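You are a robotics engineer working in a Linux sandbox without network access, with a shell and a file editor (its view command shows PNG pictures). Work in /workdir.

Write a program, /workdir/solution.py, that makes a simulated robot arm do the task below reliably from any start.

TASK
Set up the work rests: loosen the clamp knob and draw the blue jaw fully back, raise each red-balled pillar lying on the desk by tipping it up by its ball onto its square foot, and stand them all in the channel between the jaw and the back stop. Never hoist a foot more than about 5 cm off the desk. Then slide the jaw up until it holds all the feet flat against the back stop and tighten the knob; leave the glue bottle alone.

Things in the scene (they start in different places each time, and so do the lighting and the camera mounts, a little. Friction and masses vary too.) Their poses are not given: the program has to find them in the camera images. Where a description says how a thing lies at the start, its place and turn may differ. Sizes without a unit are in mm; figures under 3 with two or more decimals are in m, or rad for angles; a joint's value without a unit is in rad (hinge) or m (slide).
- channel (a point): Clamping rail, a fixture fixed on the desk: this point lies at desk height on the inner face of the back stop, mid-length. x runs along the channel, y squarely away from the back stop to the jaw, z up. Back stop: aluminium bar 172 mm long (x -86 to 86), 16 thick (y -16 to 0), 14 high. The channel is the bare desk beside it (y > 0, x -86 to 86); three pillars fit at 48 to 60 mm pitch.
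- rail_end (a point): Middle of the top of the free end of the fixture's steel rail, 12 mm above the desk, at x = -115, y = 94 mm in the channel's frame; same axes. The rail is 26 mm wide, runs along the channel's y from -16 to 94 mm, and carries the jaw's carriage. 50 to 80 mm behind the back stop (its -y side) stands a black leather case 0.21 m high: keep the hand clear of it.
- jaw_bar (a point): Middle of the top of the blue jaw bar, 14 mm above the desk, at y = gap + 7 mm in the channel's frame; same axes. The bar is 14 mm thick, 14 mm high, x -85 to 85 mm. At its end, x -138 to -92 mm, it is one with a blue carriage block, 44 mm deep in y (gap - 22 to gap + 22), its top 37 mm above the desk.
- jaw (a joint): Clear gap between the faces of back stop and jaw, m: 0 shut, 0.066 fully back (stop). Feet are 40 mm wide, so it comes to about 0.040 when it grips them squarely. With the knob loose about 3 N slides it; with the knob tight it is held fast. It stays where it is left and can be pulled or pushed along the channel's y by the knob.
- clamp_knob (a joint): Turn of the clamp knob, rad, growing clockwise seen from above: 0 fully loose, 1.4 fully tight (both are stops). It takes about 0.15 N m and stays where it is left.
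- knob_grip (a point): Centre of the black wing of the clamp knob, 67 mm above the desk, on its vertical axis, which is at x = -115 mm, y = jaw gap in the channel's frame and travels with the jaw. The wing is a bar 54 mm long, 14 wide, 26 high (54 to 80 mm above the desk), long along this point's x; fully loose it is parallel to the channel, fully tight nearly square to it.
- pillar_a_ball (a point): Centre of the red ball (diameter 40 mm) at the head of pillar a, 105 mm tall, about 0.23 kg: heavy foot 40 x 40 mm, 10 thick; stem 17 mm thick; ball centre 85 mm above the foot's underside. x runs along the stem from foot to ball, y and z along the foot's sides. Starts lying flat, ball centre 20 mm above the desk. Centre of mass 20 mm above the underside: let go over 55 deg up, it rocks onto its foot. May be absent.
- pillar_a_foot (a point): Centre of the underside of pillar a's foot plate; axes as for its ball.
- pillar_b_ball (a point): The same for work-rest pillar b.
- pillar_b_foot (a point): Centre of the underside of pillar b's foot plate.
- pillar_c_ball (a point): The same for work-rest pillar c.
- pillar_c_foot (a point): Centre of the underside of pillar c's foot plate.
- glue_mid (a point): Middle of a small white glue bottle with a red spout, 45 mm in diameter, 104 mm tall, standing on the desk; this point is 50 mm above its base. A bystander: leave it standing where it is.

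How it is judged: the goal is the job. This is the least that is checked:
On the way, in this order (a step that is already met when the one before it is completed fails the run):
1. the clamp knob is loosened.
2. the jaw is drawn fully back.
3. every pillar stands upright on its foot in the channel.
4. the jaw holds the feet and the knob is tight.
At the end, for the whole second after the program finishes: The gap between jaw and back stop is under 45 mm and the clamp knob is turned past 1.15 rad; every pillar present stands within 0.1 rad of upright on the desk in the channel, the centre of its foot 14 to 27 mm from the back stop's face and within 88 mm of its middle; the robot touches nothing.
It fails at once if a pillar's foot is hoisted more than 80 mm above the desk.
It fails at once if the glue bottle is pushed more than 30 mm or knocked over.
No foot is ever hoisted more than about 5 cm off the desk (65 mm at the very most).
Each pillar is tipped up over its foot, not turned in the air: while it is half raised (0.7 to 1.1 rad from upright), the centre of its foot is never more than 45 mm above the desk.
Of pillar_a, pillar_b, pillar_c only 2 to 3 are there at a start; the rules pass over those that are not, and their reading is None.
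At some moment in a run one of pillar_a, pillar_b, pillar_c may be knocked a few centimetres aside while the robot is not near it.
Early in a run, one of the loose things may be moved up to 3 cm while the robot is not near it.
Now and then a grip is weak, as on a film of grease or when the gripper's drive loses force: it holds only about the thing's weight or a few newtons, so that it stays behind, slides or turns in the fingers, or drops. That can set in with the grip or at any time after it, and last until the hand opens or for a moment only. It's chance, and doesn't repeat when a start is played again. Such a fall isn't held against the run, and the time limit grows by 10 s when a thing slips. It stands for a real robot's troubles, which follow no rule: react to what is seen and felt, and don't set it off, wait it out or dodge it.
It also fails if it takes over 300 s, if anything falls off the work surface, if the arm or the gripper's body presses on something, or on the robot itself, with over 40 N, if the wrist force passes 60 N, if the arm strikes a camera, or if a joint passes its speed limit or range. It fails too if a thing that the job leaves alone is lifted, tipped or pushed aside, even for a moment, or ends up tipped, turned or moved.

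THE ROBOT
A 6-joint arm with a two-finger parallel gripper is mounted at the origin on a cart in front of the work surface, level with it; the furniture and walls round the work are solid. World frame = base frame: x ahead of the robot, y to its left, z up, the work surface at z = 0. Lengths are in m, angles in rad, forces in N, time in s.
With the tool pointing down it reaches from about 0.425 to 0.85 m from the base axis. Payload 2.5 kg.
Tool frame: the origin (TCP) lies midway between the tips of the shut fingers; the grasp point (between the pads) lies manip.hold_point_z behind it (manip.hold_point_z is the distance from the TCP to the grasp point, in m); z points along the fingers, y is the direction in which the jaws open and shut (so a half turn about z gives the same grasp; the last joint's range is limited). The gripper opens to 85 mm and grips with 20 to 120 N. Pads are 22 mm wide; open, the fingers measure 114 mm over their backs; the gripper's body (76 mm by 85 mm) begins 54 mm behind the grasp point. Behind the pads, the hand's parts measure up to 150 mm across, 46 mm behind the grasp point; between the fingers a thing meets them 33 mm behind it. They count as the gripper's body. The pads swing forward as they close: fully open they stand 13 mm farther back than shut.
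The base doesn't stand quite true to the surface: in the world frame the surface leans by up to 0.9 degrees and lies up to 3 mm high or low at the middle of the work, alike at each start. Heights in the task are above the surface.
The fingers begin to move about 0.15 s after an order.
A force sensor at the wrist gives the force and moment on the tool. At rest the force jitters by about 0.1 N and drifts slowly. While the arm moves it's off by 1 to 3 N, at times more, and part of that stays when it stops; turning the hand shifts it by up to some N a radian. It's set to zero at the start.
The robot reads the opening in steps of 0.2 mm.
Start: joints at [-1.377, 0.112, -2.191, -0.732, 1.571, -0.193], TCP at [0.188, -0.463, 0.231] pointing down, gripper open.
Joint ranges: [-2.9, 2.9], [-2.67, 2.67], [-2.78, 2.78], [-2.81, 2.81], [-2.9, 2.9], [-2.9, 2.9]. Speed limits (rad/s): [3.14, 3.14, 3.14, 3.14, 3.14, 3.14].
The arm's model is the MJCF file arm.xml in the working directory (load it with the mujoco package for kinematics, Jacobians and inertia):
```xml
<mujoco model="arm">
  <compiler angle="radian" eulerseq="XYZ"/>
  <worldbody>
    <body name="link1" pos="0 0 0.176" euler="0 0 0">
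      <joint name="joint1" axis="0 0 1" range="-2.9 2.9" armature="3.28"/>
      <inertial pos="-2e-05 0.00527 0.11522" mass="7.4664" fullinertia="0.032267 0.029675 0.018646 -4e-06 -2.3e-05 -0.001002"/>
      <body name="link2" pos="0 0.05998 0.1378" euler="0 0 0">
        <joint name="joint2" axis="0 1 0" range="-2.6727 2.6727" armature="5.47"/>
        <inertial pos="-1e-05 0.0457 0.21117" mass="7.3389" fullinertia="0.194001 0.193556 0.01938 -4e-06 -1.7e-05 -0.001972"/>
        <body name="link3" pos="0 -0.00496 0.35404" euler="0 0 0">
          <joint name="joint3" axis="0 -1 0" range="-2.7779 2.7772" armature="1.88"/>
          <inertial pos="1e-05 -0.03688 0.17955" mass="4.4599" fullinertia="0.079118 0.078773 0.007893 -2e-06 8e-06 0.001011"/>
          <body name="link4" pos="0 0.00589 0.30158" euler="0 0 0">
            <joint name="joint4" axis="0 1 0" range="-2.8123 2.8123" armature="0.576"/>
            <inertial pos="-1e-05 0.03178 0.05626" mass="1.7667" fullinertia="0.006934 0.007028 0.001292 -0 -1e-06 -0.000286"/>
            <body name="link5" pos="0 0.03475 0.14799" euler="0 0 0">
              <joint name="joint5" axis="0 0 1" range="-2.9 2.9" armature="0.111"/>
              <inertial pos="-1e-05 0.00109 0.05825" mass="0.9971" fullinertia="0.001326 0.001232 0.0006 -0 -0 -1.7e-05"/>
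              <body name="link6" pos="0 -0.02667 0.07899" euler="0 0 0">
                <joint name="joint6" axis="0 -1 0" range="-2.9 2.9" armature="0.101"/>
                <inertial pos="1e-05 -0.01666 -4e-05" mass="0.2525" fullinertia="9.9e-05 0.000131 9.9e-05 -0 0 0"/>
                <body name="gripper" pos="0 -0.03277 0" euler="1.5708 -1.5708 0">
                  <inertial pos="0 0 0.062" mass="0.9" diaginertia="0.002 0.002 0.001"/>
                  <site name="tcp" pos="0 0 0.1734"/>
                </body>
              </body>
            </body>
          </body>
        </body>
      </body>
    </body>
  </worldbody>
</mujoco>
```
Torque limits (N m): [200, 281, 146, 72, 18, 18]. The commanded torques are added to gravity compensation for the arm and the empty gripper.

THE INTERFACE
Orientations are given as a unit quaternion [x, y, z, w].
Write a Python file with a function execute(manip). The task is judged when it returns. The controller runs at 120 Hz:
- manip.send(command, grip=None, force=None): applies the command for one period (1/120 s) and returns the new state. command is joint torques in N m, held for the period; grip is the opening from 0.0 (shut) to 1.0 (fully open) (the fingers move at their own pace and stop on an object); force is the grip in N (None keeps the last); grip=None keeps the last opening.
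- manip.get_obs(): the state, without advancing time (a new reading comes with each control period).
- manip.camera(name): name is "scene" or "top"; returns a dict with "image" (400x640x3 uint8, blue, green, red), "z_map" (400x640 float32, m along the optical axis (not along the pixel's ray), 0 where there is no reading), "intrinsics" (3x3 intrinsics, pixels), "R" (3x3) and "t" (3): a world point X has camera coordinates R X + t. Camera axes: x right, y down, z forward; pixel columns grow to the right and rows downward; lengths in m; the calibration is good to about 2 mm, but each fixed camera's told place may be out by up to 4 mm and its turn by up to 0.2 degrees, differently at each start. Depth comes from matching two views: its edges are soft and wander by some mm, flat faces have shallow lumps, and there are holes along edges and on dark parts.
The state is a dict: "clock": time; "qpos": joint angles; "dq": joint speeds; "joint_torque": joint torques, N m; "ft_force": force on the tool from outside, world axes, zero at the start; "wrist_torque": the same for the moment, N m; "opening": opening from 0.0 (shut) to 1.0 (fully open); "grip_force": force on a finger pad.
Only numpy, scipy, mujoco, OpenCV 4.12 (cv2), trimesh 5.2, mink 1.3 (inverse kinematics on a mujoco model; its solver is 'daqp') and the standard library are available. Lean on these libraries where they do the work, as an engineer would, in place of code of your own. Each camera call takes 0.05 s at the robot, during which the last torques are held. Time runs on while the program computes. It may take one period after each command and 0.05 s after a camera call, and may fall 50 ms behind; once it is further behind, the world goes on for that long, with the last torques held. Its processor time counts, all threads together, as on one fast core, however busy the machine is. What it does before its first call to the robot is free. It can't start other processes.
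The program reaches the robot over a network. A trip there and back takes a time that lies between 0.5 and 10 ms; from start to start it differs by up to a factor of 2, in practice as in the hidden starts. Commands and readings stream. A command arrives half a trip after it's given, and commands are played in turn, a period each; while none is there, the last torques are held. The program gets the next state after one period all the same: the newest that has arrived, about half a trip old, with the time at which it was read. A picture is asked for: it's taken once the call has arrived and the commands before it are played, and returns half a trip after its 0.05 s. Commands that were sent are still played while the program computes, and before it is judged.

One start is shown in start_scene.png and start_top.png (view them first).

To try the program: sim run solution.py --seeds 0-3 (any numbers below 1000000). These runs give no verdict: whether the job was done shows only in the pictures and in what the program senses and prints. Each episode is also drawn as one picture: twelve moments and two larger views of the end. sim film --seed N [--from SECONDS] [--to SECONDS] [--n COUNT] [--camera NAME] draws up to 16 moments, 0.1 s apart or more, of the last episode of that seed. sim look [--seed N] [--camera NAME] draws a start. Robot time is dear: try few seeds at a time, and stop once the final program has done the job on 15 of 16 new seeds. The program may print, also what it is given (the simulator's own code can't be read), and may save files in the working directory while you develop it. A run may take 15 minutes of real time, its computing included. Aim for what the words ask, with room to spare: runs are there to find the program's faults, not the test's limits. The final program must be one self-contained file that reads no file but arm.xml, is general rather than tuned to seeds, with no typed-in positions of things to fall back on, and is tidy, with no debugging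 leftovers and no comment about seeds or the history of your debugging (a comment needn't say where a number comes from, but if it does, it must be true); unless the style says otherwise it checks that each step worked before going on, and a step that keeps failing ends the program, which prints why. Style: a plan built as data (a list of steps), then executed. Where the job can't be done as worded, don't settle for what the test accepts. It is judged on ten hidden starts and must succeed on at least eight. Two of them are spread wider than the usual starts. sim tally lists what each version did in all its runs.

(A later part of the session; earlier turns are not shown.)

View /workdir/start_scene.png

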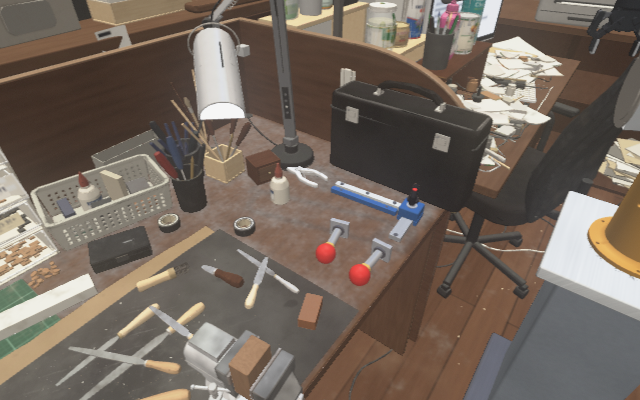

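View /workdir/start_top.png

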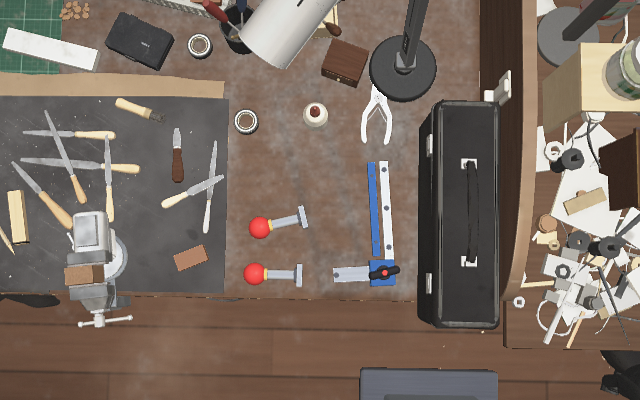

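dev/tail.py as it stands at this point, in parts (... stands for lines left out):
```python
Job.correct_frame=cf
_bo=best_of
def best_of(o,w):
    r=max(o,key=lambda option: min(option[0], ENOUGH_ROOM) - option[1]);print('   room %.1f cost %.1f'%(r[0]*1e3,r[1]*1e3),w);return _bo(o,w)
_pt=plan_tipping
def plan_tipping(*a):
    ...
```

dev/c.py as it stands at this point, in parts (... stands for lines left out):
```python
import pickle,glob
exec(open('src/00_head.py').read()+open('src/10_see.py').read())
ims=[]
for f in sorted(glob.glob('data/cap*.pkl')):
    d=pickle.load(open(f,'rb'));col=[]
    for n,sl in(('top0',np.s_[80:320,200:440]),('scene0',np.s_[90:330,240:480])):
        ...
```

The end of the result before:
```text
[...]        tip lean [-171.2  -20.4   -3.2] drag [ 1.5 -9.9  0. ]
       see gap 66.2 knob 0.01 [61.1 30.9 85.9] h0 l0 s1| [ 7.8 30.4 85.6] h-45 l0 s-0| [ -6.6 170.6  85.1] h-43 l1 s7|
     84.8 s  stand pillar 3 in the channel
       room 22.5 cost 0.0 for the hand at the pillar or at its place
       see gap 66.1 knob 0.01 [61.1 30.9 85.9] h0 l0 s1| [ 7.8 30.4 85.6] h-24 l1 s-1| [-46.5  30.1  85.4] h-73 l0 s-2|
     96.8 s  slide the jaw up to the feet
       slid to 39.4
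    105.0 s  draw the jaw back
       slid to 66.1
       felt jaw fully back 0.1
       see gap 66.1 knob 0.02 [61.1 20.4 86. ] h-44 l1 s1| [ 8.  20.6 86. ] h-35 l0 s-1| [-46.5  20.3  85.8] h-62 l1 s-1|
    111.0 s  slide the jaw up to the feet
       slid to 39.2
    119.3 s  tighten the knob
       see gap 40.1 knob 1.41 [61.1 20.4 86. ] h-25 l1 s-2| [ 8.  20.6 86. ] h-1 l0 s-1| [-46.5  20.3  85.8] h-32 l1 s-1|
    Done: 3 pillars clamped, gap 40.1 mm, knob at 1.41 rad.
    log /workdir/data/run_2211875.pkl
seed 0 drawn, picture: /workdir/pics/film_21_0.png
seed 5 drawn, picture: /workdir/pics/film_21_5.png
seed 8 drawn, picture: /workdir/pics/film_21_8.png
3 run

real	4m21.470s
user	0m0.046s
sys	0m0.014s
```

```bash
cd /workdir; python dev/l.py data/run_2212015.pkl 46 71; cp data/m.png data/m2.png;  python dev/l.py data/run_2212015.pkl 119 135; sim film --seed 5 --from 59 --to 70 --n 16 --camera scene; sim tally
```

View /workdir/data/m2.png

View /workdir/data/m.png

View /workdir/pics/film_21_8.png

```text
picture: /workdir/pics/part_1_5.png
version 1, dev/cap.py: 12 runs, on seeds 0-11; peak wrist force 1 N, highest fall 0 mm, largest shift of a thing to be left alone 0 mm
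version 2, dev/ident.py: 1 runs, on seeds 0; peak wrist force 1 N, highest fall 0 mm, largest shift of a thing to be left alone 0 mm
version 3, dev/run.py: 1 runs, on seeds 0; peak wrist force 62 N, highest fall 0 mm, largest shift of a thing to be left alone 0 mm
version 4, dev/run.py: 1 runs, on seeds 0; peak wrist force 19 N, highest fall 8 mm, largest shift of a thing to be left alone 0 mm
version 5, dev/x.py: 3 runs, on seeds 0,4,9; peak wrist force 5 N, highest fall 0 mm, largest shift of a thing to be left alone 0 mm
version 6, dev/run.py: 3 runs, on seeds 0,5,8; peak wrist force 20 N, highest fall 0 mm, largest shift of a thing to be left alone 0 mm
The program as it stands hasn't run.
```

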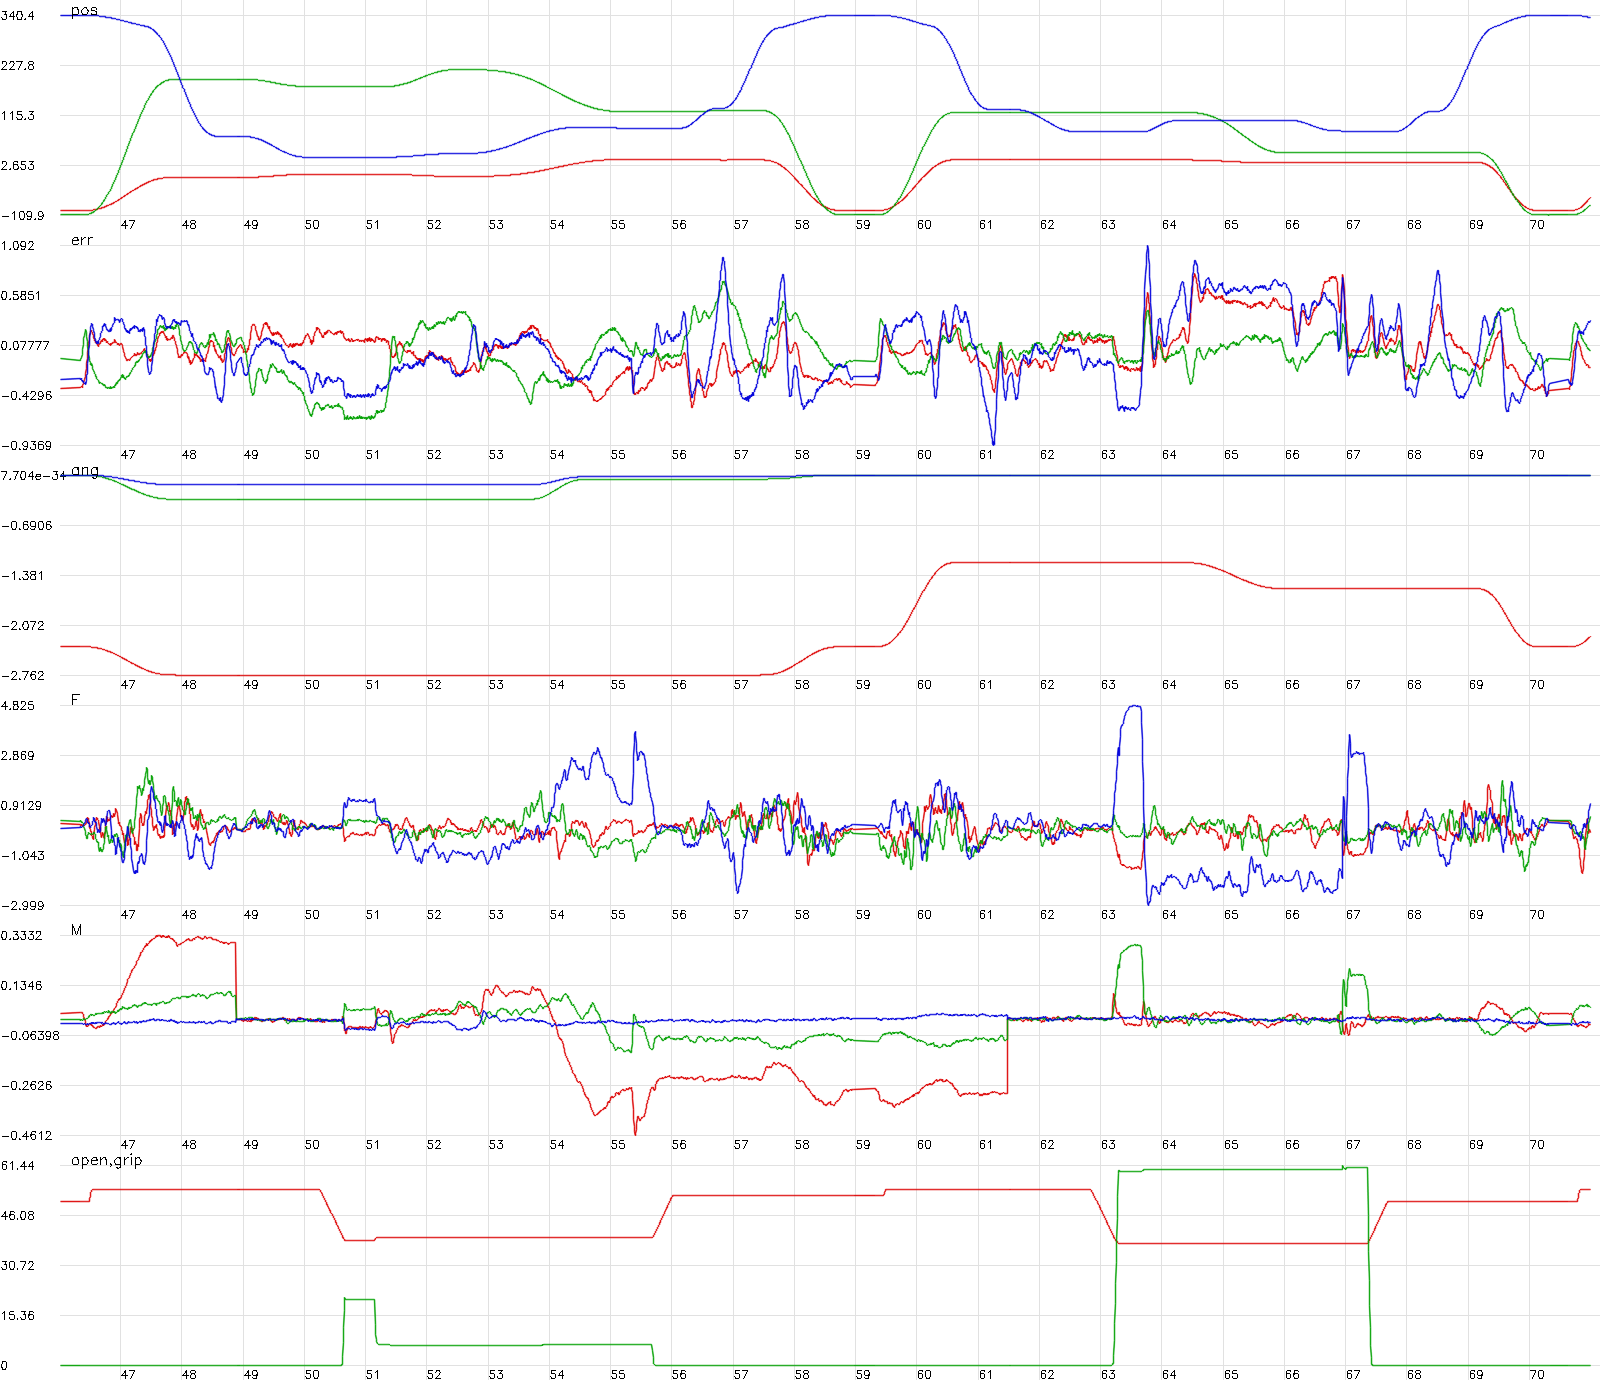

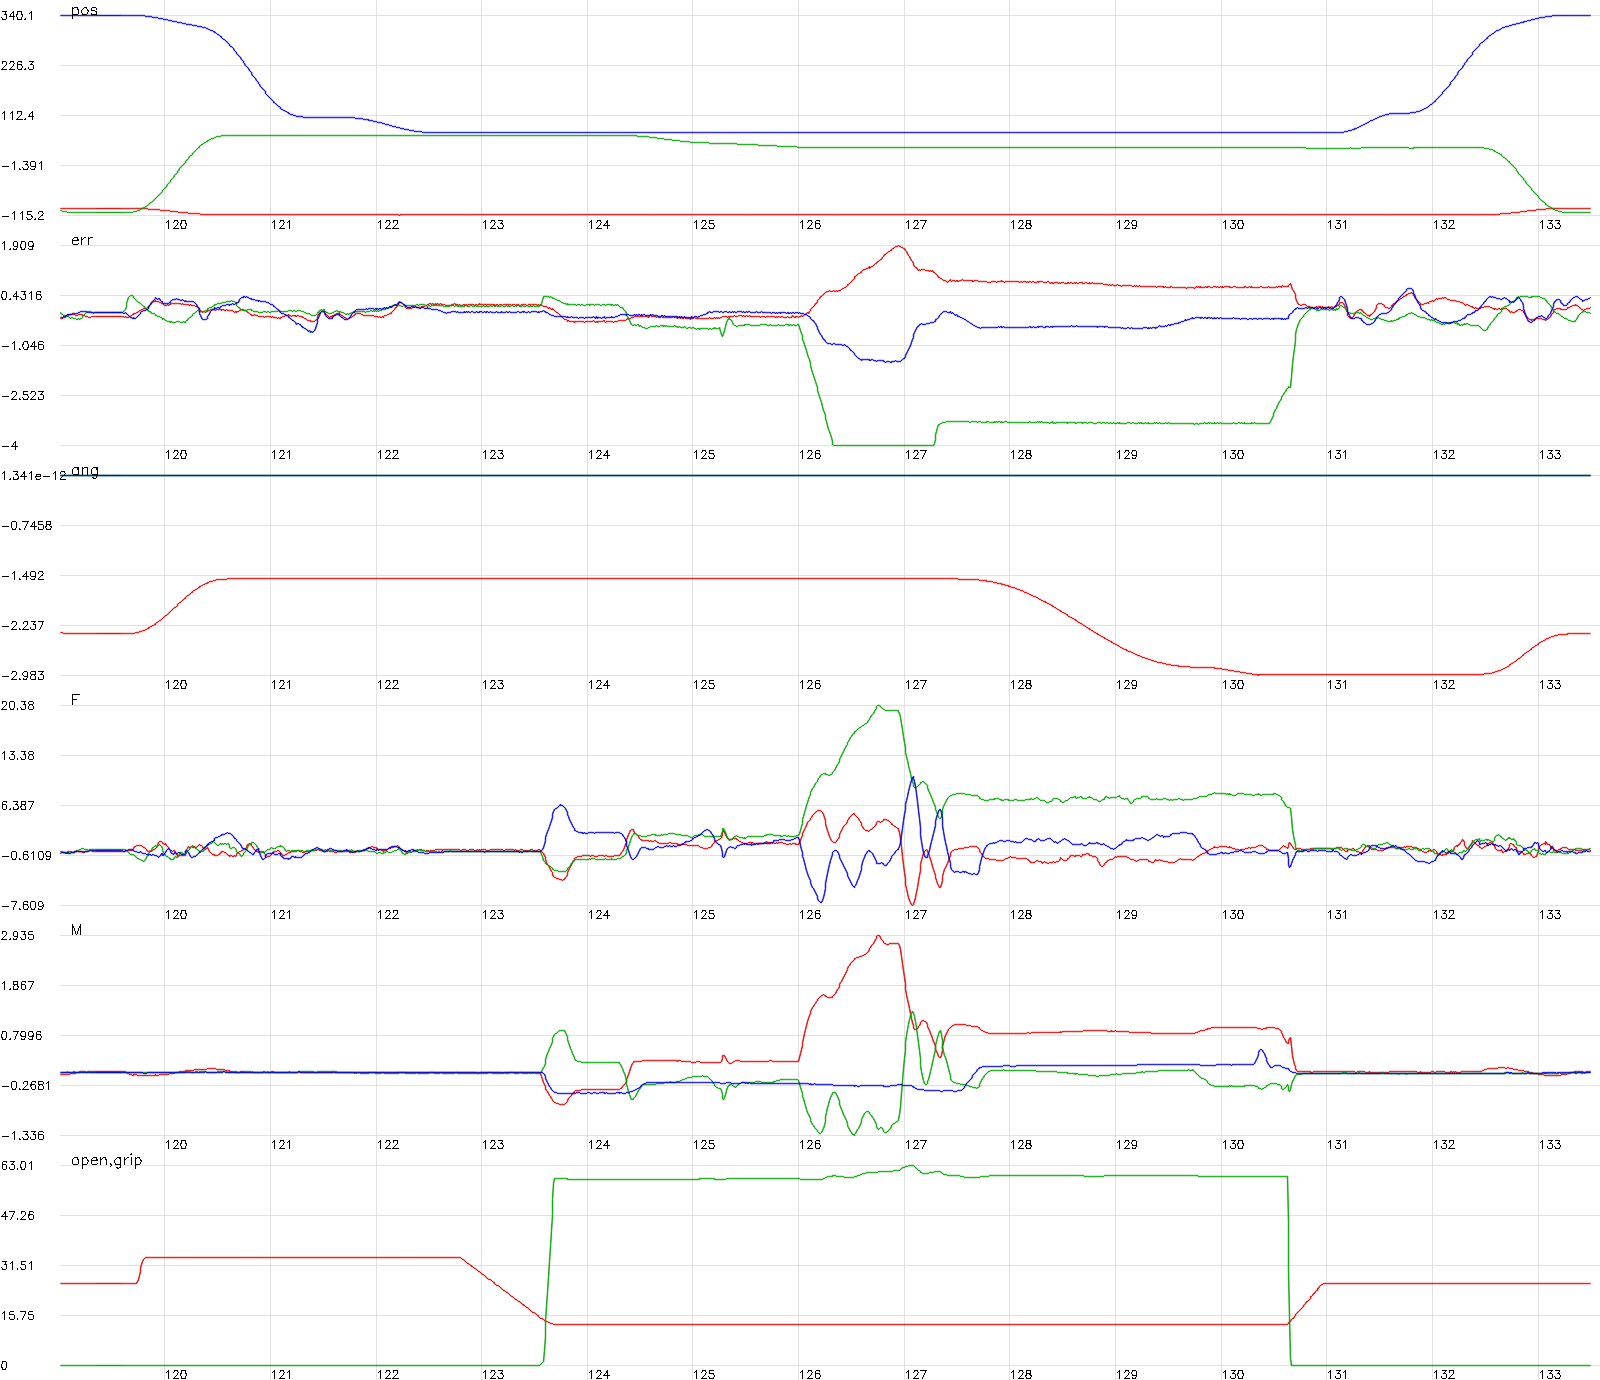

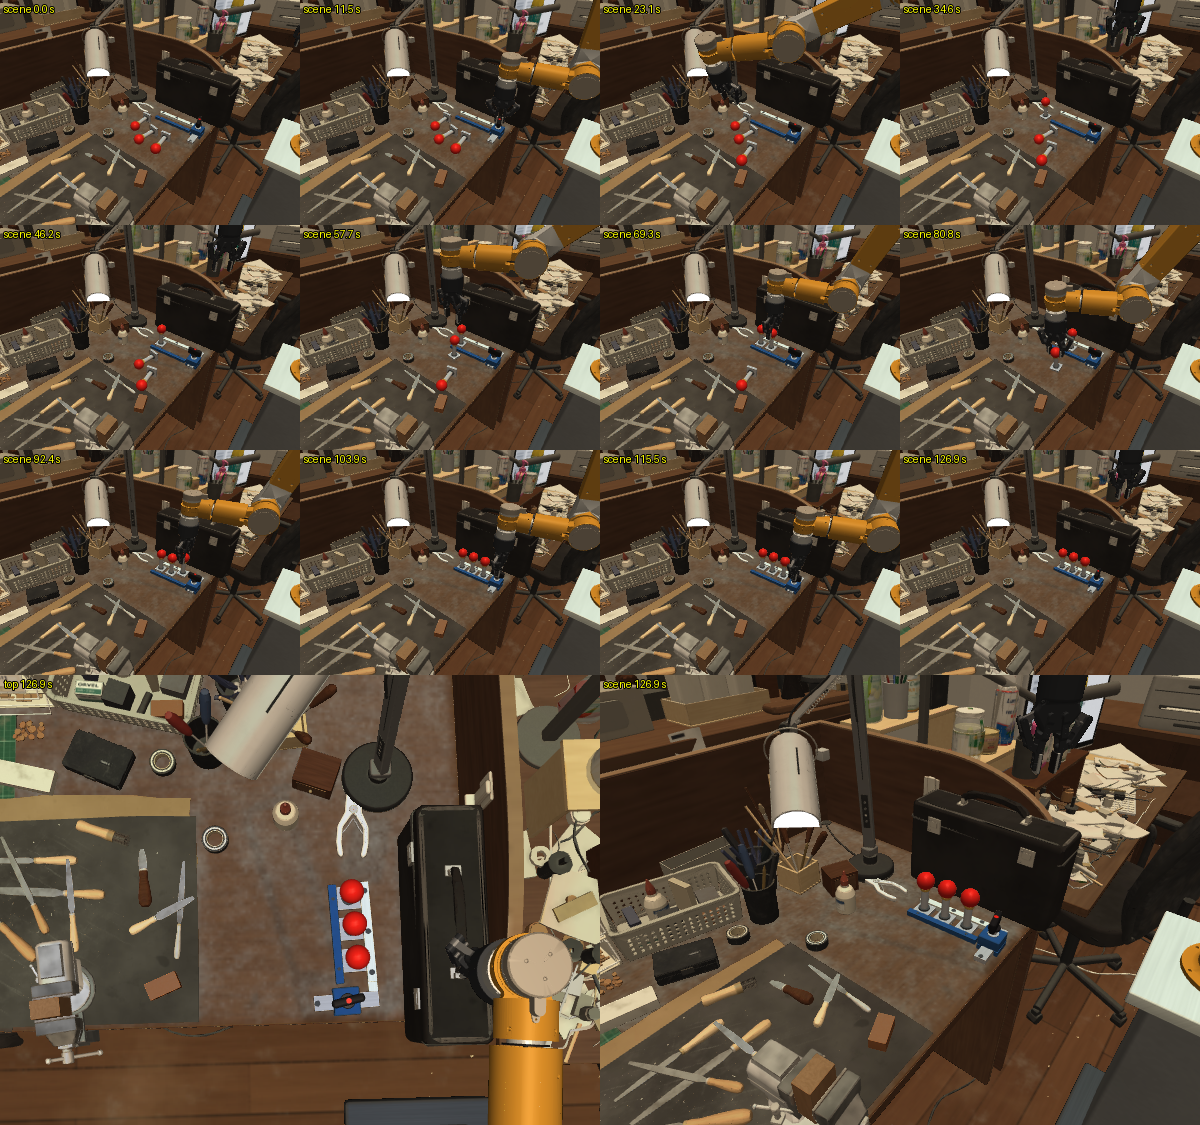

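```bash
cd /workdir; cat > dev/e2.py <<'E'
from ed import *
sub(SEE,"        balls.append(ball)","        balls.append(top.at_height(pixel, max(ball[2], BALL_RADIUS)))")
sub(SEE,"    area = top.outline(grid([-0.22, 0.22], [-0.06, 0.40], [0, BALL_HEIGHT]))\n    inside = cv2.distanceTransform(np.uint8((top.red > 0.5) & area), cv2.DIST_L2, cv2.DIST_MASK_PRECISE)",
"    red = np.uint8((top.red > 0.5) & top.outline(WORK_AREA))\n    inside = cv2.distanceTransform(red, cv2.DIST_L2, cv2.DIST_MASK_PRECISE)")
sub(SEE,"class View:","WORK_AREA = grid([-0.24, 0.24], [-0.08, 0.42], [0, BALL_HEIGHT + BALL_RADIUS])\n\n\nclass View:")

sub(ARM,"self.wrench, self.wrench_zero = np.zeros(6), np.zeros(6)","self.wrench, self.wrench_zero = np.zeros(6), np.zeros(6)\n        self.load = 0.0  # the weight hanging from the hand, smoothed")
sub(ARM,"        self.send(torque)\n","        self.send(torque)\n        self.load += 0.08 * (-self.force[2] - self.load)\n")

s=open(PLAN).read()
new='''# ---------------------------------------------------------------------------------------------- finding room

CARRY_HEIGHT = 0.026  # of a standing pillar's foot, to pass over the jaw bar
SHIFT_HEIGHT = 0.019  # by which a lying pillar is lifted to be laid aside
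BALL_OPENING, WING_OPENING = 0.054, 0.034
ENOUGH_ROOM, LEAST_ROOM = 0.010, 0.001
HAND_ROLL = 0.3  # the hand rolls with a pillar through the last of its rise, where gravity no longer turns it
YAW_RANGE = -3.5, 0.8  # bearings of the closing axis that keep the last joint within its range


class NoRoom(StepFailed):
    """Something stands in the way of a move."""


def hand_points(hand, width):
    """Points on the outside of the hand and wrist when the fingers are open to a width."""
    back = 0.013 * (width / FULL_OPENING) ** 2.5
    knuckle = 0.064 + 0.06 * width
    side = np.array([[width / 2 + 0.002, -back], [width / 2 + 0.010, -back], [width / 2 + 0.015, -back - 0.028],
                     [width / 2 + 0.033, -back - 0.048], [knuckle, -0.085], [knuckle, -0.110]])
    side = np.vstack([np.linspace(a, b, 3, endpoint=False) for a, b in zip(side, side[1:])])
    fingers = [[x * (0.011 if z > -0.04 else 0.016), sign * y, z]
               for (y, z), x, sign in product(side, (-1, 0, 1), (-1, 1))]
    body = [0.043 * unit(a) - h * Z for a, h in grid(np.arange(12) * np.pi / 6, np.linspace(0.072, 0.28, 6))]
    return hand[:3] + (np.vstack([fingers, body]) + PINCH * Z) @ hand_axes(hand).T


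def robot_points(arm, hand, width):
    return np.vstack([hand_points(hand, width), arm.wrist_points(hand)])


class Room:
    """Height map of all that stands round the work, except one pillar that is to be moved."""
    CELL, CORNER, CELLS, LAYER, LAYERS = 0.0025, -0.30, 320, 0.005, 64

    def __init__(self, scene, moving=None):
        cloud = scene.cloud[scene.cloud[:, 2] < self.LAYER * self.LAYERS]
        desk = np.zeros((self.CELLS,) * 2, np.uint8)
        desk[self.cell(cloud[(abs(cloud[:, 2]) < 0.006) & (cloud[:, 1] > -0.03)])] = 1
        desk = cv2.morphologyEx(desk, cv2.MORPH_OPEN, np.ones((5, 5), np.uint8))
        cv2.fillConvexPoly(desk, cv2.convexHull(cv2.findNonZero(desk)), 1)
        self.to_edge = cv2.distanceTransform(desk, cv2.DIST_L2, 5) * self.CELL

        # Pillars and fixture are drawn from their known shapes, as the depth blurs their edges.
        shapes = [grid(*[np.linspace(a, b, int((b - a) / 0.002) + 2) for a, b in zip(box[0, :2], box[-1, :2])],
                       box[-1, 2:]) for box in fixture_boxes(scene.gap)]
        wing = grid(np.linspace(-0.027, 0.027, 19), [-0.007, 0, 0.007], [KNOB_TOP])
        shapes.append(Rotation.from_euler("z", -scene.knob).apply(wing) + [KNOB_X, scene.gap, 0])
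        known = spatial.cKDTree(np.vstack(shapes + [p.points for p in scene.pillars])[:, :2])
        others = cloud[cloud[:, 2] > 0.006]
        others = others[np.isinf(known.query(others[:, :2], distance_upper_bound=0.012)[0])]
        # Tall bystanders such as the glue bottle get a wide berth.
        tall = others[(others[:, 2] > 0.045) & (others[:, 1] > -0.03)] + 0.02 * Z
        heights = np.maximum(cv2.dilate(self.heights(tall), np.ones((5, 5), np.uint8)), self.heights(
            np.vstack([others] + shapes + [p.points for p in scene.pillars if p is not moving])))
        self.distances = self.CELL * np.array([cv2.distanceTransform(
            np.uint8(heights < max(layer, 1.5) * self.LAYER), cv2.DIST_L2, 3) for layer in range(self.LAYERS)])

    def cell(self, points):
        index = np.clip(np.round((points[..., :2] - self.CORNER) / self.CELL).astype(int), 0, self.CELLS - 1)
        return index[..., 0], index[..., 1]

    def heights(self, points):
        heights = np.zeros((self.CELLS,) * 2, np.float32)
        np.maximum.at(heights, self.cell(points), points[:, 2].astype(np.float32))
        return cv2.morphologyEx(heights, cv2.MORPH_CLOSE, np.ones((3, 3), np.uint8))

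    def around(self, points):
        """Least horizontal distance from a set of points (the last axis but one) to things that reach up to them."""
        layers = np.clip((points[..., 2] - 0.002) // self.LAYER, 0, self.LAYERS - 1).astype(int)
        return self.distances[(layers, *self.cell(points))].min(axis=-1) - self.CELL / 2

    def on_desk(self, points):
        """Like around, for what must also stay away from the desk's edge."""
        return np.minimum(self.around(points), self.to_edge[self.cell(points)].min(axis=-1) - self.CELL)

    def passable(self, points, shifts):
        """For each shift, whether the points can slide there; they may touch something where they start."""
        lengths = np.linalg.norm(shifts, axis=-1)
        return np.all([(self.around(points + part * shifts[:, None]) > 0) | (part * lengths < 0.007)
                       for part in np.linspace(0.1, 1, 10)], axis=0)


def worth(room):
    """The first millimetres of room count most, and more than enough counts for nothing."""
    return np.minimum(room, ENOUGH_ROOM) + 2 * np.minimum(room, 0.004)


def best_of(options, what):
    """From (room, cost, choice) options, the choice with enough room at the least cost."""
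    room, _, choice = max(options, key=lambda option: worth(option[0]) - option[1])
    if room < LEAST_ROOM:
        raise NoRoom(f"there is no room {what}")
    return choice


def plan_knob_lean(room, hand):
    """How far the hand must lean away from the case to turn the knob; hand is its pose on the loose knob."""
    options = []
    for lean in np.arange(0, 0.33, 0.04):
        points = np.vstack([hand_points(hand + pose(0 * Z, -turn, -lean * X), WING_THICK) for turn in (0, 0.3, 0.6)])
        options.append((room.around(points[points[:, 2] > 0.115]), 0.01 * lean, lean))
    return best_of(options, "between the knob and the case")


def tipping_arc(heading, angle):
    """Where the ball is, from the foot's lower edge, when the stem is raised by an angle."""
    along, up = BALL_HEIGHT * np.cos(angle), BALL_HEIGHT * np.sin(angle)
    return (along - FOOT_HALF * np.sin(angle)) * unit(heading) + (up + FOOT_HALF * np.cos(angle)) * Z


def grasp_across(point, heading, tilt):
    """A hand that closes across a lying stem, leaning towards the ball's end by tilt."""
    return pose(point, wrap(heading, np.pi) - np.pi / 2, tilt * np.cross(Z, unit(heading)))


def tipping_room(arm, room, pillar, hand, shifts):
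    """For each shift of a lying pillar, the room that it and the hand have there for tipping it up."""
    edge = (pillar.ball - tipping_arc(pillar.heading, np.pi / 2 - pillar.lean)) * [1, 1, 0]
    stages = [Pillar(edge + tipping_arc(pillar.heading, angle), Rotation.from_euler(
        "ZY", [pillar.heading, np.pi / 2 - angle]).as_matrix()) for angle in (0, 0.8, np.pi / 2)]
    rolled = shifted(hand + final_roll(hand, pillar), stages[-1].ball - pillar.ball)
    robot = np.vstack([robot_points(arm, at, BALL_OPENING) for at in (hand, rolled)])
    return np.minimum(room.on_desk(np.vstack([stage.points[::3] for stage in stages]) + shifts[:, None]) - 0.005,
                      room.around(robot + shifts[:, None]) + 0.003)


def final_roll(hand, pillar):
    """The change of pose that rolls the hand about its closing axis, the way the pillar rises."""
    axis = unit(hand[3])
    return pose(0 * Z, 0, HAND_ROLL * axis * np.sign(axis @ np.cross(unit(pillar.heading), Z)))


def plan_tipping(arm, room, pillar):
    """The grasp of a lying pillar's ball, the fingers' width, and the drag that gives the pillar room to rise."""
    rise = tipping_arc(pillar.heading, np.pi / 2) - tipping_arc(pillar.heading, np.pi / 2 - pillar.lean)
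    options = []
    for tilt, turn in product((0.36, 0.2, 0, -0.2, -0.36), (0, 0.2, -0.2)):
        hand = grasp_across(pillar.ball, pillar.heading + turn, tilt)
        wrist = np.vstack([arm.wrist_points(hand), arm.wrist_points(shifted(hand + final_roll(hand, pillar), rise))])
        for width in (BALL_OPENING, 0.047):
            cost = 0.004 * abs(tilt - HAND_ROLL) + 0.03 * abs(turn) + 0.5 * (BALL_OPENING - width)
            options.append((room.around(np.vstack([hand_points(hand, width), wrist])), cost, (hand, width)))
    hand, width = best_of(options, "for the fingers round the ball")

    drags = Rotation.from_euler("z", pillar.heading).apply(
        grid(np.arange(-2, 11) * 0.01, np.arange(-5, 6) * 0.01, [0]))
    drags = drags[room.passable(np.vstack([pillar.points[::2], hand_points(hand, 2 * BALL_RADIUS)]), drags)]
    costs = 0.06 * np.linalg.norm(drags, axis=1)
    return hand, width, best_of(zip(tipping_room(arm, room, pillar, hand, drags), costs, drags), "to tip it up")


def plan_laying_aside(arm, room, pillar):
    """For a lying pillar that is hemmed in: a grasp of its stem, the fingers' width, and a shift to open desk."""
    stem = pillar.ball - 0.048 * pillar.axes[:, 2] + 0.002 * Z
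    options = []
    for tilt, width in product((0, 0.2, -0.2, 0.36, -0.36), (0.031, 0.024)):
        hand = grasp_across(stem, pillar.heading, tilt)
        options.append((room.around(robot_points(arm, hand, width)),
                        0.004 * abs(tilt) - 0.5 * width, (hand, width)))
    hand, width = best_of(options, "for the fingers at its ball or at its stem")

    shifts = grid(*[np.arange(-10, 11) * 0.014] * 2, [0])
    held = np.vstack([pillar.points[::2], robot_points(arm, hand, 2 * STEM_RADIUS)])
    shifts = shifts[room.passable(held + SHIFT_HEIGHT * Z, shifts)]
    rooms = np.minimum(room.around(robot_points(arm, hand, width) + shifts[:, None]), tipping_room(
        arm, room, pillar, grasp_across(pillar.ball, pillar.heading, HAND_ROLL), shifts) - 0.003)
    return hand, width, best_of(zip(rooms, 0.04 * np.linalg.norm(shifts, axis=1), shifts), "to lay it aside")


def curve(start, via, end, fraction):
    return (1 - fraction) ** 2 * start + 2 * fraction * (1 - fraction) * via + fraction ** 2 * end


def plan_carry(arm, room, pillar, place):
    """The grasp of a standing pillar, the hand's pose over its place, and the curve's control point between."""
    if room.around(place + FOOT_RIM * [1, 1, 0]) < LEAST_ROOM:
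        raise NoRoom("its place in the channel is taken")
    lean = pillar.lean * (pillar.lean > 0.08) * np.cross(Z, unit(pillar.heading))
    options = []
    for turn, quarters, tilt, share in product((0, 0.4, -0.4), (0, 1, -1), (0, 0.2, -0.2), {0, int(lean.any())}):
        yaw, spin = turn - np.pi / 2, pillar.skew + quarters * np.pi / 2
        if not YAW_RANGE[0] < yaw + spin < YAW_RANGE[1]:
            continue
        # The hand turns the pillar upright and square; it leans with a leaning one at the start or at the end.
        end = pose(place + BALL_HEIGHT * Z, yaw, tilt * unit(yaw) - share * Rotation.from_rotvec(-spin * Z).apply(lean))
        askew = Rotation.from_rotvec(lean) * Rotation.from_rotvec(spin * Z)
        start = pose_with_axes(pillar.ball, askew.as_matrix() @ hand_axes(end), yaw + spin)
        ends = [shifted(hand, 0.006 * hand_axes(hand)[:, 2]) for hand in (start, end)]
        cost = 0.003 * abs(turn) + 0.002 * abs(quarters) + 0.008 * np.hypot(*end[4:])
        options.append((min(room.around(robot_points(arm, hand, BALL_OPENING)) for hand in ends), cost, ends))
        if options[-1][0] >= ENOUGH_ROOM and cost < 0.002:
            break
    start, end = best_of(options, "for the hand at the pillar or at its place")

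    foot = pillar.ball * [1, 1, 0]
    vias = np.vstack([(foot + place) / 2, grid(np.arange(-0.2, 0.25, 0.015), np.arange(0.02, 0.34, 0.015), [0])])
    tracks = curve(foot, vias[:, None], place, np.linspace(0, 1, 25)[:, None])
    rooms = room.on_desk(tracks[:, :, None] + (CARRY_HEIGHT - 0.003) * Z) - np.sqrt(2) * FOOT_HALF
    lengths = np.linalg.norm(np.diff(tracks, axis=1), axis=2).sum(axis=1)
    crowding = ((np.maximum(ENOUGH_ROOM - rooms, 0) / ENOUGH_ROOM) ** 2).mean(axis=1)
    best = np.argmin(lengths + 0.3 * crowding + 0.02 * np.linalg.norm(vias - vias[0], axis=1))
    if rooms[best].min() < min(rooms[best, 0], rooms[best, -1], 0) - 0.004:
        raise NoRoom("other things bar the way to the channel")
    return start, end, shifted((start + end) / 2, vias[best] - vias[0])


'''
open(PLAN,'w').write(new)

sub(JOB,"    def look(self):",'''    def look(self):
        """Look from the lookout; the pillars keep their numbers by staying nearest to where they were expected."""
        for _ in range(MAX_ATTEMPTS):
            self.arm.wait(0.15)
            self.arm.rest()
            scene = read_scene(self.shoot(), self.frames)
            if len(scene.pillars) == len(self.places):
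                break
        else:
            raise StepFailed(f"{len(scene.pillars)} of the {len(self.places)} pillars are to be seen")
''',"        feet = [[")
sub(JOB,'''        """From the lookout to a distance short of a pose, with the fingers set."""''','''        """From the lookout to a distance short of a pose, with a last glance that no ball has moved meanwhile."""''')
sub(JOB,"        self.arm.zero_force()\n\n    def withdraw",'''        self.arm.zero_force()
        self.arm.rest()
        now = View(self.manip.camera("scene"), self.frames["scene"])
        if np.sum((now.red - cv2.dilate(self.scene.side_view.red, None) > 0.7) & now.outline(WORK_AREA)) > 15:
            raise StepFailed("a pillar has moved since it was seen")

    def withdraw''')
sub(JOB,"    def grip_knob(self, lean=0.0):",'''    def grip_knob(self):
        if self.on_knob:
            return
        arm, hand = self.arm, self.knob_pose(self.scene.knob, plan_knob_lean(Room(self.scene), self.knob_pose(0)))
''',"        if self.height_felt")
sub(JOB,"        if abs(arm.opening - WING_THICK) > 0.006:","        if self.wing_lost():")
sub(JOB,"    def turn_knob",'''    def wing_lost(self):
        return not WING_THICK - 0.004 < self.arm.opening < WING_THICK + 0.010

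    def with_knob(self, move, *arguments, until, give, **options):
        """Make a move with the wing in the fingers; True if until() cut it short."""
        cut_short = move(*arguments, until=lambda: until() or self.wing_lost(), give=give, max_force=38, **options)
        if self.wing_lost():
            raise StepFailed("the knob slipped in the fingers")
        return cut_short

    def turn_knob(self, stop, give):
        """Turn the knob to one of its stops, which is felt as a rise of the moment."""
        arm, way = self.arm, np.sign(self.scene.knob - stop)
        to_stop = partial(self.with_knob, until=lambda: -way * arm.twist > 0.42, give=give)
        most = self.knob_pose(stop)[3] - 0.1 * way - arm.target[3]
        felt = (to_stop(arm.follow, lambda s: pose(0 * Z, ease(s) * most), 0.5 + 1.5 * abs(most))
                or to_stop(arm.creep, pose(0 * Z, 0.3 * way), 1.2))
        missing = abs(self.knob_pose(stop)[3] - arm.target[3])
        self.with_knob(arm.creep, pose(0 * Z, -0.1 * way), 0.8, until=lambda: -way * arm.twist < 0.15, give=give)
        if not felt or missing > 0.2:
            raise StepFailed("the knob's stop was not felt where it should be")
        self.scene.knob = stop

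    def slide_jaw(self, gap, force):
        """Slide the jaw until it meets something near a gap with this force; returns the gap reached."""
        arm, way = self.arm, 1 if gap == GAP_OPEN else -1
        to_stop = partial(self.with_knob, until=lambda: -way * arm.force[1] > force, give=X + Z)
        most = max(way * (gap - self.scene.gap) - 0.008, 0)
        upright = pose(arm.target[:3] + way * most * Y, arm.target[3])
        if not (to_stop(arm.move, upright, speed=0.025) or to_stop(arm.creep, pose(0.03 * way * Y, 0), 2.5)):
            raise StepFailed("the jaw met nothing")
        arm.wait(0.2, give=X + Z)
        self.with_knob(arm.creep, pose(-0.03 * way * Y, 0), 2.0, until=lambda: -way * arm.force[1] < 5, give=X + Z)
        arm.wait(0.1, give=X + Z)
        return arm.point[1]

    def loosen_knob(self):
        self.grip_knob()
        self.turn_knob(0.0, give=EVERY_WAY)

''',"    def draw_jaw_back")
sub(JOB,'''            raise StepFailed(f"the jaw stopped at a gap of {1000 * self.scene.gap:.1f} mm")
''','''            raise StepFailed(f"the jaw stopped at a gap of {1000 * self.scene.gap:.1f} mm")
        for pillar in self.scene.pillars:
            pillar.ball[1] = FOOT_HALF
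''')
sub(JOB,"    def grip_ball",'''    def grip_pillar(self, hand, width, thickness, squeeze):
        arm = self.arm
        self.hover(hand, width, 0.05)
        arm.move(hand, speed=0.06, max_force=9)
        arm.squeeze, self.held_thickness = squeeze, thickness
        arm.fingers(thickness - 0.006, pace=0.04)
        arm.width = 0.0
        arm.wait(0.15)
        if self.pillar_lost() or arm.pinch < squeeze / 2:
            raise StepFailed("the fingers have no proper hold")

''',"    def ease_pinch")
sub(JOB,"    def ball_lost",'''    def pillar_lost(self):
        return abs(self.arm.opening - self.held_thickness) > 0.005 or self.arm.pinch < 0.5

    def with_pillar(self, path, seconds, aloft=False, **options):
        """Make a move with a pillar in the fingers; aloft, its weight must be felt all the way."""
        def slipped():
            return self.pillar_lost() or (aloft and self.arm.load < LEAST_WEIGHT)

        if self.arm.follow(lambda s: path(ease(s)), seconds, until=slipped, **options):
            raise StepFailed("the pillar slipped in the fingers")

    def set_down(self, reach):
        """Lower the hand until the desk bears the pillar."""
        arm = self.arm
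        arm.creep(pose(-reach * Z, 0), reach / 0.012, until=lambda: arm.force[2] > 2.0 or self.pillar_lost())
        arm.wait(0.15, give=Z)

    def carry(self, start, via, end, height):
        """Lift the held pillar, take it along a curve and set it down; after a slip, set it down where it is."""
        arm = self.arm
        length = np.linalg.norm(via[:2] - start[:2]) + np.linalg.norm(end[:2] - via[:2])
        try:
            self.with_pillar(lambda s: pose(s * height * Z, 0), 0.7)
            self.with_pillar(partial(curve, start, via, end), 1.0 + max(length / 0.12, abs(end - start)[3:].max()),
                             aloft=True, max_force=7)
            self.with_pillar(lambda s: pose(-s * (height - 0.005) * Z, 0), 0.9, give=Z)
        finally:
            self.set_down(max(arm.target[2] - end[2], 0) + 0.005)

    def lay_aside(self, pillar, room):
        hand, width, shift = plan_laying_aside(self.arm, room, pillar)
        self.grip_pillar(hand, width, 2 * STEM_RADIUS, FIRM_PINCH)
        pillar.ball = pillar.ball + shift
        self.carry(hand, shifted(hand, shift / 2), shifted(hand, shift), SHIFT_HEIGHT)

    def tip_up(self, number):
        pillar = self.scene.pillars[number]
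        room = Room(self.scene, pillar)
        try:
            hand, width, drag = plan_tipping(self.arm, room, pillar)
        except NoRoom as reason:
            self.lay_aside(pillar, room)
            raise StepFailed(f"{reason}, so it was laid aside first") from reason
        self.grip_pillar(hand, width, 2 * BALL_RADIUS, squeeze=20)
        self.ease_pinch()
        arc, roll = partial(tipping_arc, pillar.heading), final_roll(hand, pillar)
        first = max(np.pi / 2 - pillar.lean, 0.0)
        pillar.ball = pillar.ball + drag
        if drag.any():
            self.with_pillar(lambda s: pose(s * drag + arc(first + 0.1 * s), 0), 0.6 + np.linalg.norm(drag) / 0.06)
            first += 0.1
        self.with_pillar(lambda s: pose(arc(first + s * (np.pi / 2 - first)), 0) + roll * ease(1.6 * s - 0.5),
                         2.8, give=Z)
        self.set_down(0.006)

    def stand_in_channel(self, number):
        pillar = self.scene.pillars[number]
        start, end, via = plan_carry(self.arm, Room(self.scene, pillar), pillar, self.places[number])
        self.grip_pillar(start, BALL_OPENING, 2 * BALL_RADIUS, FIRM_PINCH)
        try:
            self.carry(start, via, end, CARRY_HEIGHT)
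        finally:
            pillar.ball = self.arm.point

''',"    # What the steps")
sub(JOB,"        self.felt_offsets = {}\n","        self.felt_offsets, self.held_thickness = {}, 0.0\n")
sub(JOB,"FEET_GAP = 2","LEAST_WEIGHT = 0.9  # N: with less hanging from the hand, something else bears the pillar\nFEET_GAP = 2")
sub(JOB,"- BALL_HEIGHT) < 0.004","- BALL_HEIGHT) < 0.008")
sub(JOB,"-0.056 < pillar.ball[0] < 0.072","-0.053 < pillar.ball[0] < 0.069")
sub('dev/tail.py',"    r=max(o,key=lambda option: min(option[0], ENOUGH_ROOM) - option[1]);print('   room %.1f cost %.1f'%(r[0]*1e3,r[1]*1e3),w);return _bo(o,w)",
"    o=list(o);r=max(o,key=lambda option: worth(option[0]) - option[1])\n    if r[0]<.008 or np.isscalar(r[2]) and r[2]>0:print('   room %.1f cost %.1f'%(r[0]*1e3,r[1]*1e3),w)\n    return _bo(o,w)")
E
PYTHONPATH=dev python dev/e2.py; sh build.sh
cat > dev/mc.py <<'E'
import pickle,glob,time,sys,copy
sys.path.insert(0,'.')
from solution import *
np.set_printoptions(precision=0,suppress=True)
class M:
    def __init__(s,d):s.d=d;s.o=dict(d['obs'])
    def get_obs(s):return s.o
    def camera(s,n):return s.d[n+'0']
    def send(s,*a):return s.o
rng=np.random.default_rng(int(sys.argv[1]));N=int(sys.argv[2])
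def lying(b,h):return Pillar(np.r_[b[:2],.02],Rotation.from_euler('ZY',[h,np.pi/2]).as_matrix())
def free(sc,p):
    r=Room(sc,p);return r.on_desk(p.points)>-.0005
for f in sorted(glob.glob('data/cap*.pkl'))[int(sys.argv[1])%4::4]:
    j=Job(M(pickle.load(open(f,'rb'))));sc0=j.scene
    print(f,'lean',plan_knob_lean(Room(sc0),j.knob_pose(0)))
    c=sc0.cloud;kn=np.vstack([p.points for p in sc0.pillars]);k=np.isfinite(spatial.cKDTree(kn[:,:2]).query(c[:,:2],distance_upper_bound=.015)[0])|((abs(c[:,0]+.03)<.13)&(abs(c[:,1]-.03)<.062))
    c=c.copy();c[k,2]=0
    for trial in range(N):
        ps=copy.deepcopy(sc0.pillars);sc=Scene(.066,0.,ps,c,None);j.scene=sc
        for p in ps:p.ball[1]+=max(0,.082-p.points[:,1].min())*(p.foot[0]<.1)
        when=rng.integers(0,2*len(ps)+1) if trial else -1;fails=Counter();log=[];n=0
        while True:
            if n==when:
                when=-1;i=rng.integers(len(ps));d=unit(rng.uniform(0,6.28));w=rng.normal(0,.02);m=0
                for s in range(rng.integers(10,28)):
                    p=ps[i];R=Rotation.from_euler('z',w).as_matrix();old=(p.ball,p.axes);com=p.ball-.065*p.axes[:,2]
                    p.ball=com+R@(p.ball-com)+.003*d;p.axes=R@p.axes
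                    if not free(sc,p) and s>0:p.ball,p.axes=old;break
                log.append(('knock',i,ps[i].ball*1e3,round(ps[i].lean,1)))
            due=[s for s in build_plan(j) if s.stage==3 and s.needed() and not s.result()]
            if not due:break
            st=min(due,key=lambda s:fails[s.name]);i=st.action.args[0];p=ps[i];n+=1;room=Room(sc,p)
            try:
                if 'tip' in st.name:
                    try:h,w,dr=plan_tipping(j.arm,room,p)
                    except NoRoom as e:
                        h,w,dr=plan_laying_aside(j.arm,room,p);p.ball=p.ball+dr;raise StepFailed('%s; aside %s'%(e,dr*1e3))
                    hd=p.heading;p.ball=p.ball+dr-tipping_arc(hd,0)+tipping_arc(hd,np.pi/2);p.axes=Rotation.from_euler('z',hd).as_matrix()
                else:
                    plan_carry(j.arm,room,p,j.places[i]);p.ball=j.places[i]+BALL_HEIGHT*Z;p.axes=np.eye(3)
            except StepFailed as e:
                fails[st.name]+=1;log.append((st.name,str(e)))
                if fails[st.name]==3:log.append('DEAD '+str([(q.ball*1e3,round(q.heading,1),round(q.lean,1)) for q in ps]));break
        if fails:print('  ',trial,log)
E
for i in 0 1 2 3; do OMP_NUM_THREADS=1 python dev/mc.py $i 20 > data/mc$i.txt 2>&1 & done; wait; cat data/mc?.txt | sed 's/np.float64//g;s/np.int64//g;s/array//g' | cut -c1-900
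```

```text
data/cap00.pkl lean 0.0
data/cap04.pkl lean 0.0
data/cap08.pkl lean 0.0
   10 [('knock', (2), ([ -4., 180.,  20.]), (1.5)), ('stand pillar 2 in the channel', 'other things bar the way to the channel')]
   11 [('knock', (1), ([ -8., 245.,  20.]), (1.5)), ('tip up pillar 2', 'there is no room for the fingers at its ball or at its stem'), ('tip up pillar 3', 'there is no room for the fingers at its ball or at its stem'), ('tip up pillar 2', 'there is no room for the fingers at its ball or at its stem'), ('tip up pillar 3', 'there is no room for the fingers at its ball or at its stem'), ('tip up pillar 2', 'there is no room for the fingers at its ball or at its stem'), 'DEAD [(([62., 30., 85.]), (0.0), (0.0)), (([ -8., 245.,  20.]), (1.9), (1.5)), (([-32., 212.,  20.]), (1.6), (1.5))]']
   13 [('knock', (2), ([ -7., 206.,  20.]), (1.5)), ('tip up pillar 2', 'there is no room for the fingers round the ball; aside [42. 28.  0.]')]
data/cap01.pkl lean 0.0
   5 [('knock', (0), ([-11., 176.,  20.]), (1.5)), ('tip up pillar 1', 'there is no room for the fingers round the ball; aside [14. 56.  0.]')]
   7 [('knock', (0), ([-10., 169.,  20.]), (1.5)), ('tip up pillar 1', 'there is no room for the fingers round the ball; aside [14. 56.  0.]')]
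data/cap05.pkl lean 0.28
   12 [('knock', (1), ([-75., 225.,  20.]), (1.5)), ('tip up pillar 2', 'there is no room for the fingers round the ball; aside [42. 28.  0.]')]
data/cap09.pkl lean 0.0
data/cap02.pkl lean 0.0
data/cap06.pkl lean 0.0
   6 [('knock', (0), ([140., 174.,  20.]), (1.6)), ('tip up pillar 1', 'there is no room for the fingers at its ball or at its stem'), ('tip up pillar 1', 'there is no room for the fingers at its ball or at its stem'), ('tip up pillar 1', 'there is no room for the fingers at its ball or at its stem'), 'DEAD [(([140., 174.,  20.]), (1.4), (1.6)), (([ 8., 30., 85.]), (0.0), (0.0)), (([-46.,  30.,  85.]), (0.0), (0.0))]']
   7 [('knock', (2), ([-50., 216.,  20.]), (1.5)), ('tip up pillar 2', 'there is no room for the fingers at its ball or at its stem'), ('stand pillar 3 in the channel', 'other things bar the way to the channel')]
   8 [('knock', (0), ([170., 145.,  85.]), (0.0)), ('stand pillar 1 in the channel', 'there is no room for the hand at the pillar or at its place'), ('stand pillar 1 in the channel', 'there is no room for the hand at the pillar or at its place'), ('stand pillar 1 in the channel', 'there is no room for the hand at the pillar or at its place'), 'DEAD [(([170., 145.,  85.]), (0.0), (0.0)), (([ 8., 30., 85.]), (0.0), (0.0)), (([-46.,  30.,  85.]), (0.0), (0.0))]']
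   9 [('knock', (2), ([-51., 221.,  20.]), (1.5)), ('tip up pillar 2', 'there is no room for the fingers at its ball or at its stem'), ('stand pillar 3 in the channel', 'other things bar the way to the channel')]
   14 [('knock', (2), ([-62., 210.,  20.]), (1.5)), ('tip up pillar 2', 'there is no room for the fingers round the ball; aside [28. 56.  0.]')]
data/cap10.pkl lean 0.0
   2 [('knock', (1), ([-95., 208.,  20.]), (1.5)), ('tip up pillar 2', 'there is no room for the fingers round the ball; aside [28.  0.  0.]')]
   4 [('knock', (1), ([-96., 198.,  20.]), (1.5)), ('tip up pillar 2', 'there is no room for the fingers at its ball or at its stem'), ('stand pillar 3 in the channel', 'other things bar the way to the channel')]
   12 [('knock', (2), ([-101.,  215.,   20.]), (1.5)), ('tip up pillar 2', 'there is no room for the fingers at its ball or at its stem'), ('stand pillar 3 in the channel', 'other things bar the way to the channel')]
   13 [('knock', (1), ([-84., 171.,  20.]), (1.5)), ('tip up pillar 2', 'there is no room for the fingers round the ball; aside [28. 56.  0.]')]
data/cap03.pkl lean 0.0
data/cap07.pkl lean 0.0
   3 [('knock', (1), ([-20., 241.,  20.]), (1.5)), ('tip up pillar 1', 'there is no room for the fingers round the ball; aside [42. 56.  0.]')]
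   16 [('knock', (2), ([-88., 215.,  20.]), (1.5)), ('tip up pillar 2', 'there is no room for the fingers round the ball; aside [28. 14.  0.]')]
   19 [('knock', (1), ([-86., 206.,  20.]), (1.5)), ('tip up pillar 2', 'there is no room for the fingers at its ball or at its stem'), ('stand pillar 3 in the channel', 'other things bar the way to the channel')]
data/cap11.pkl lean 0.12
```

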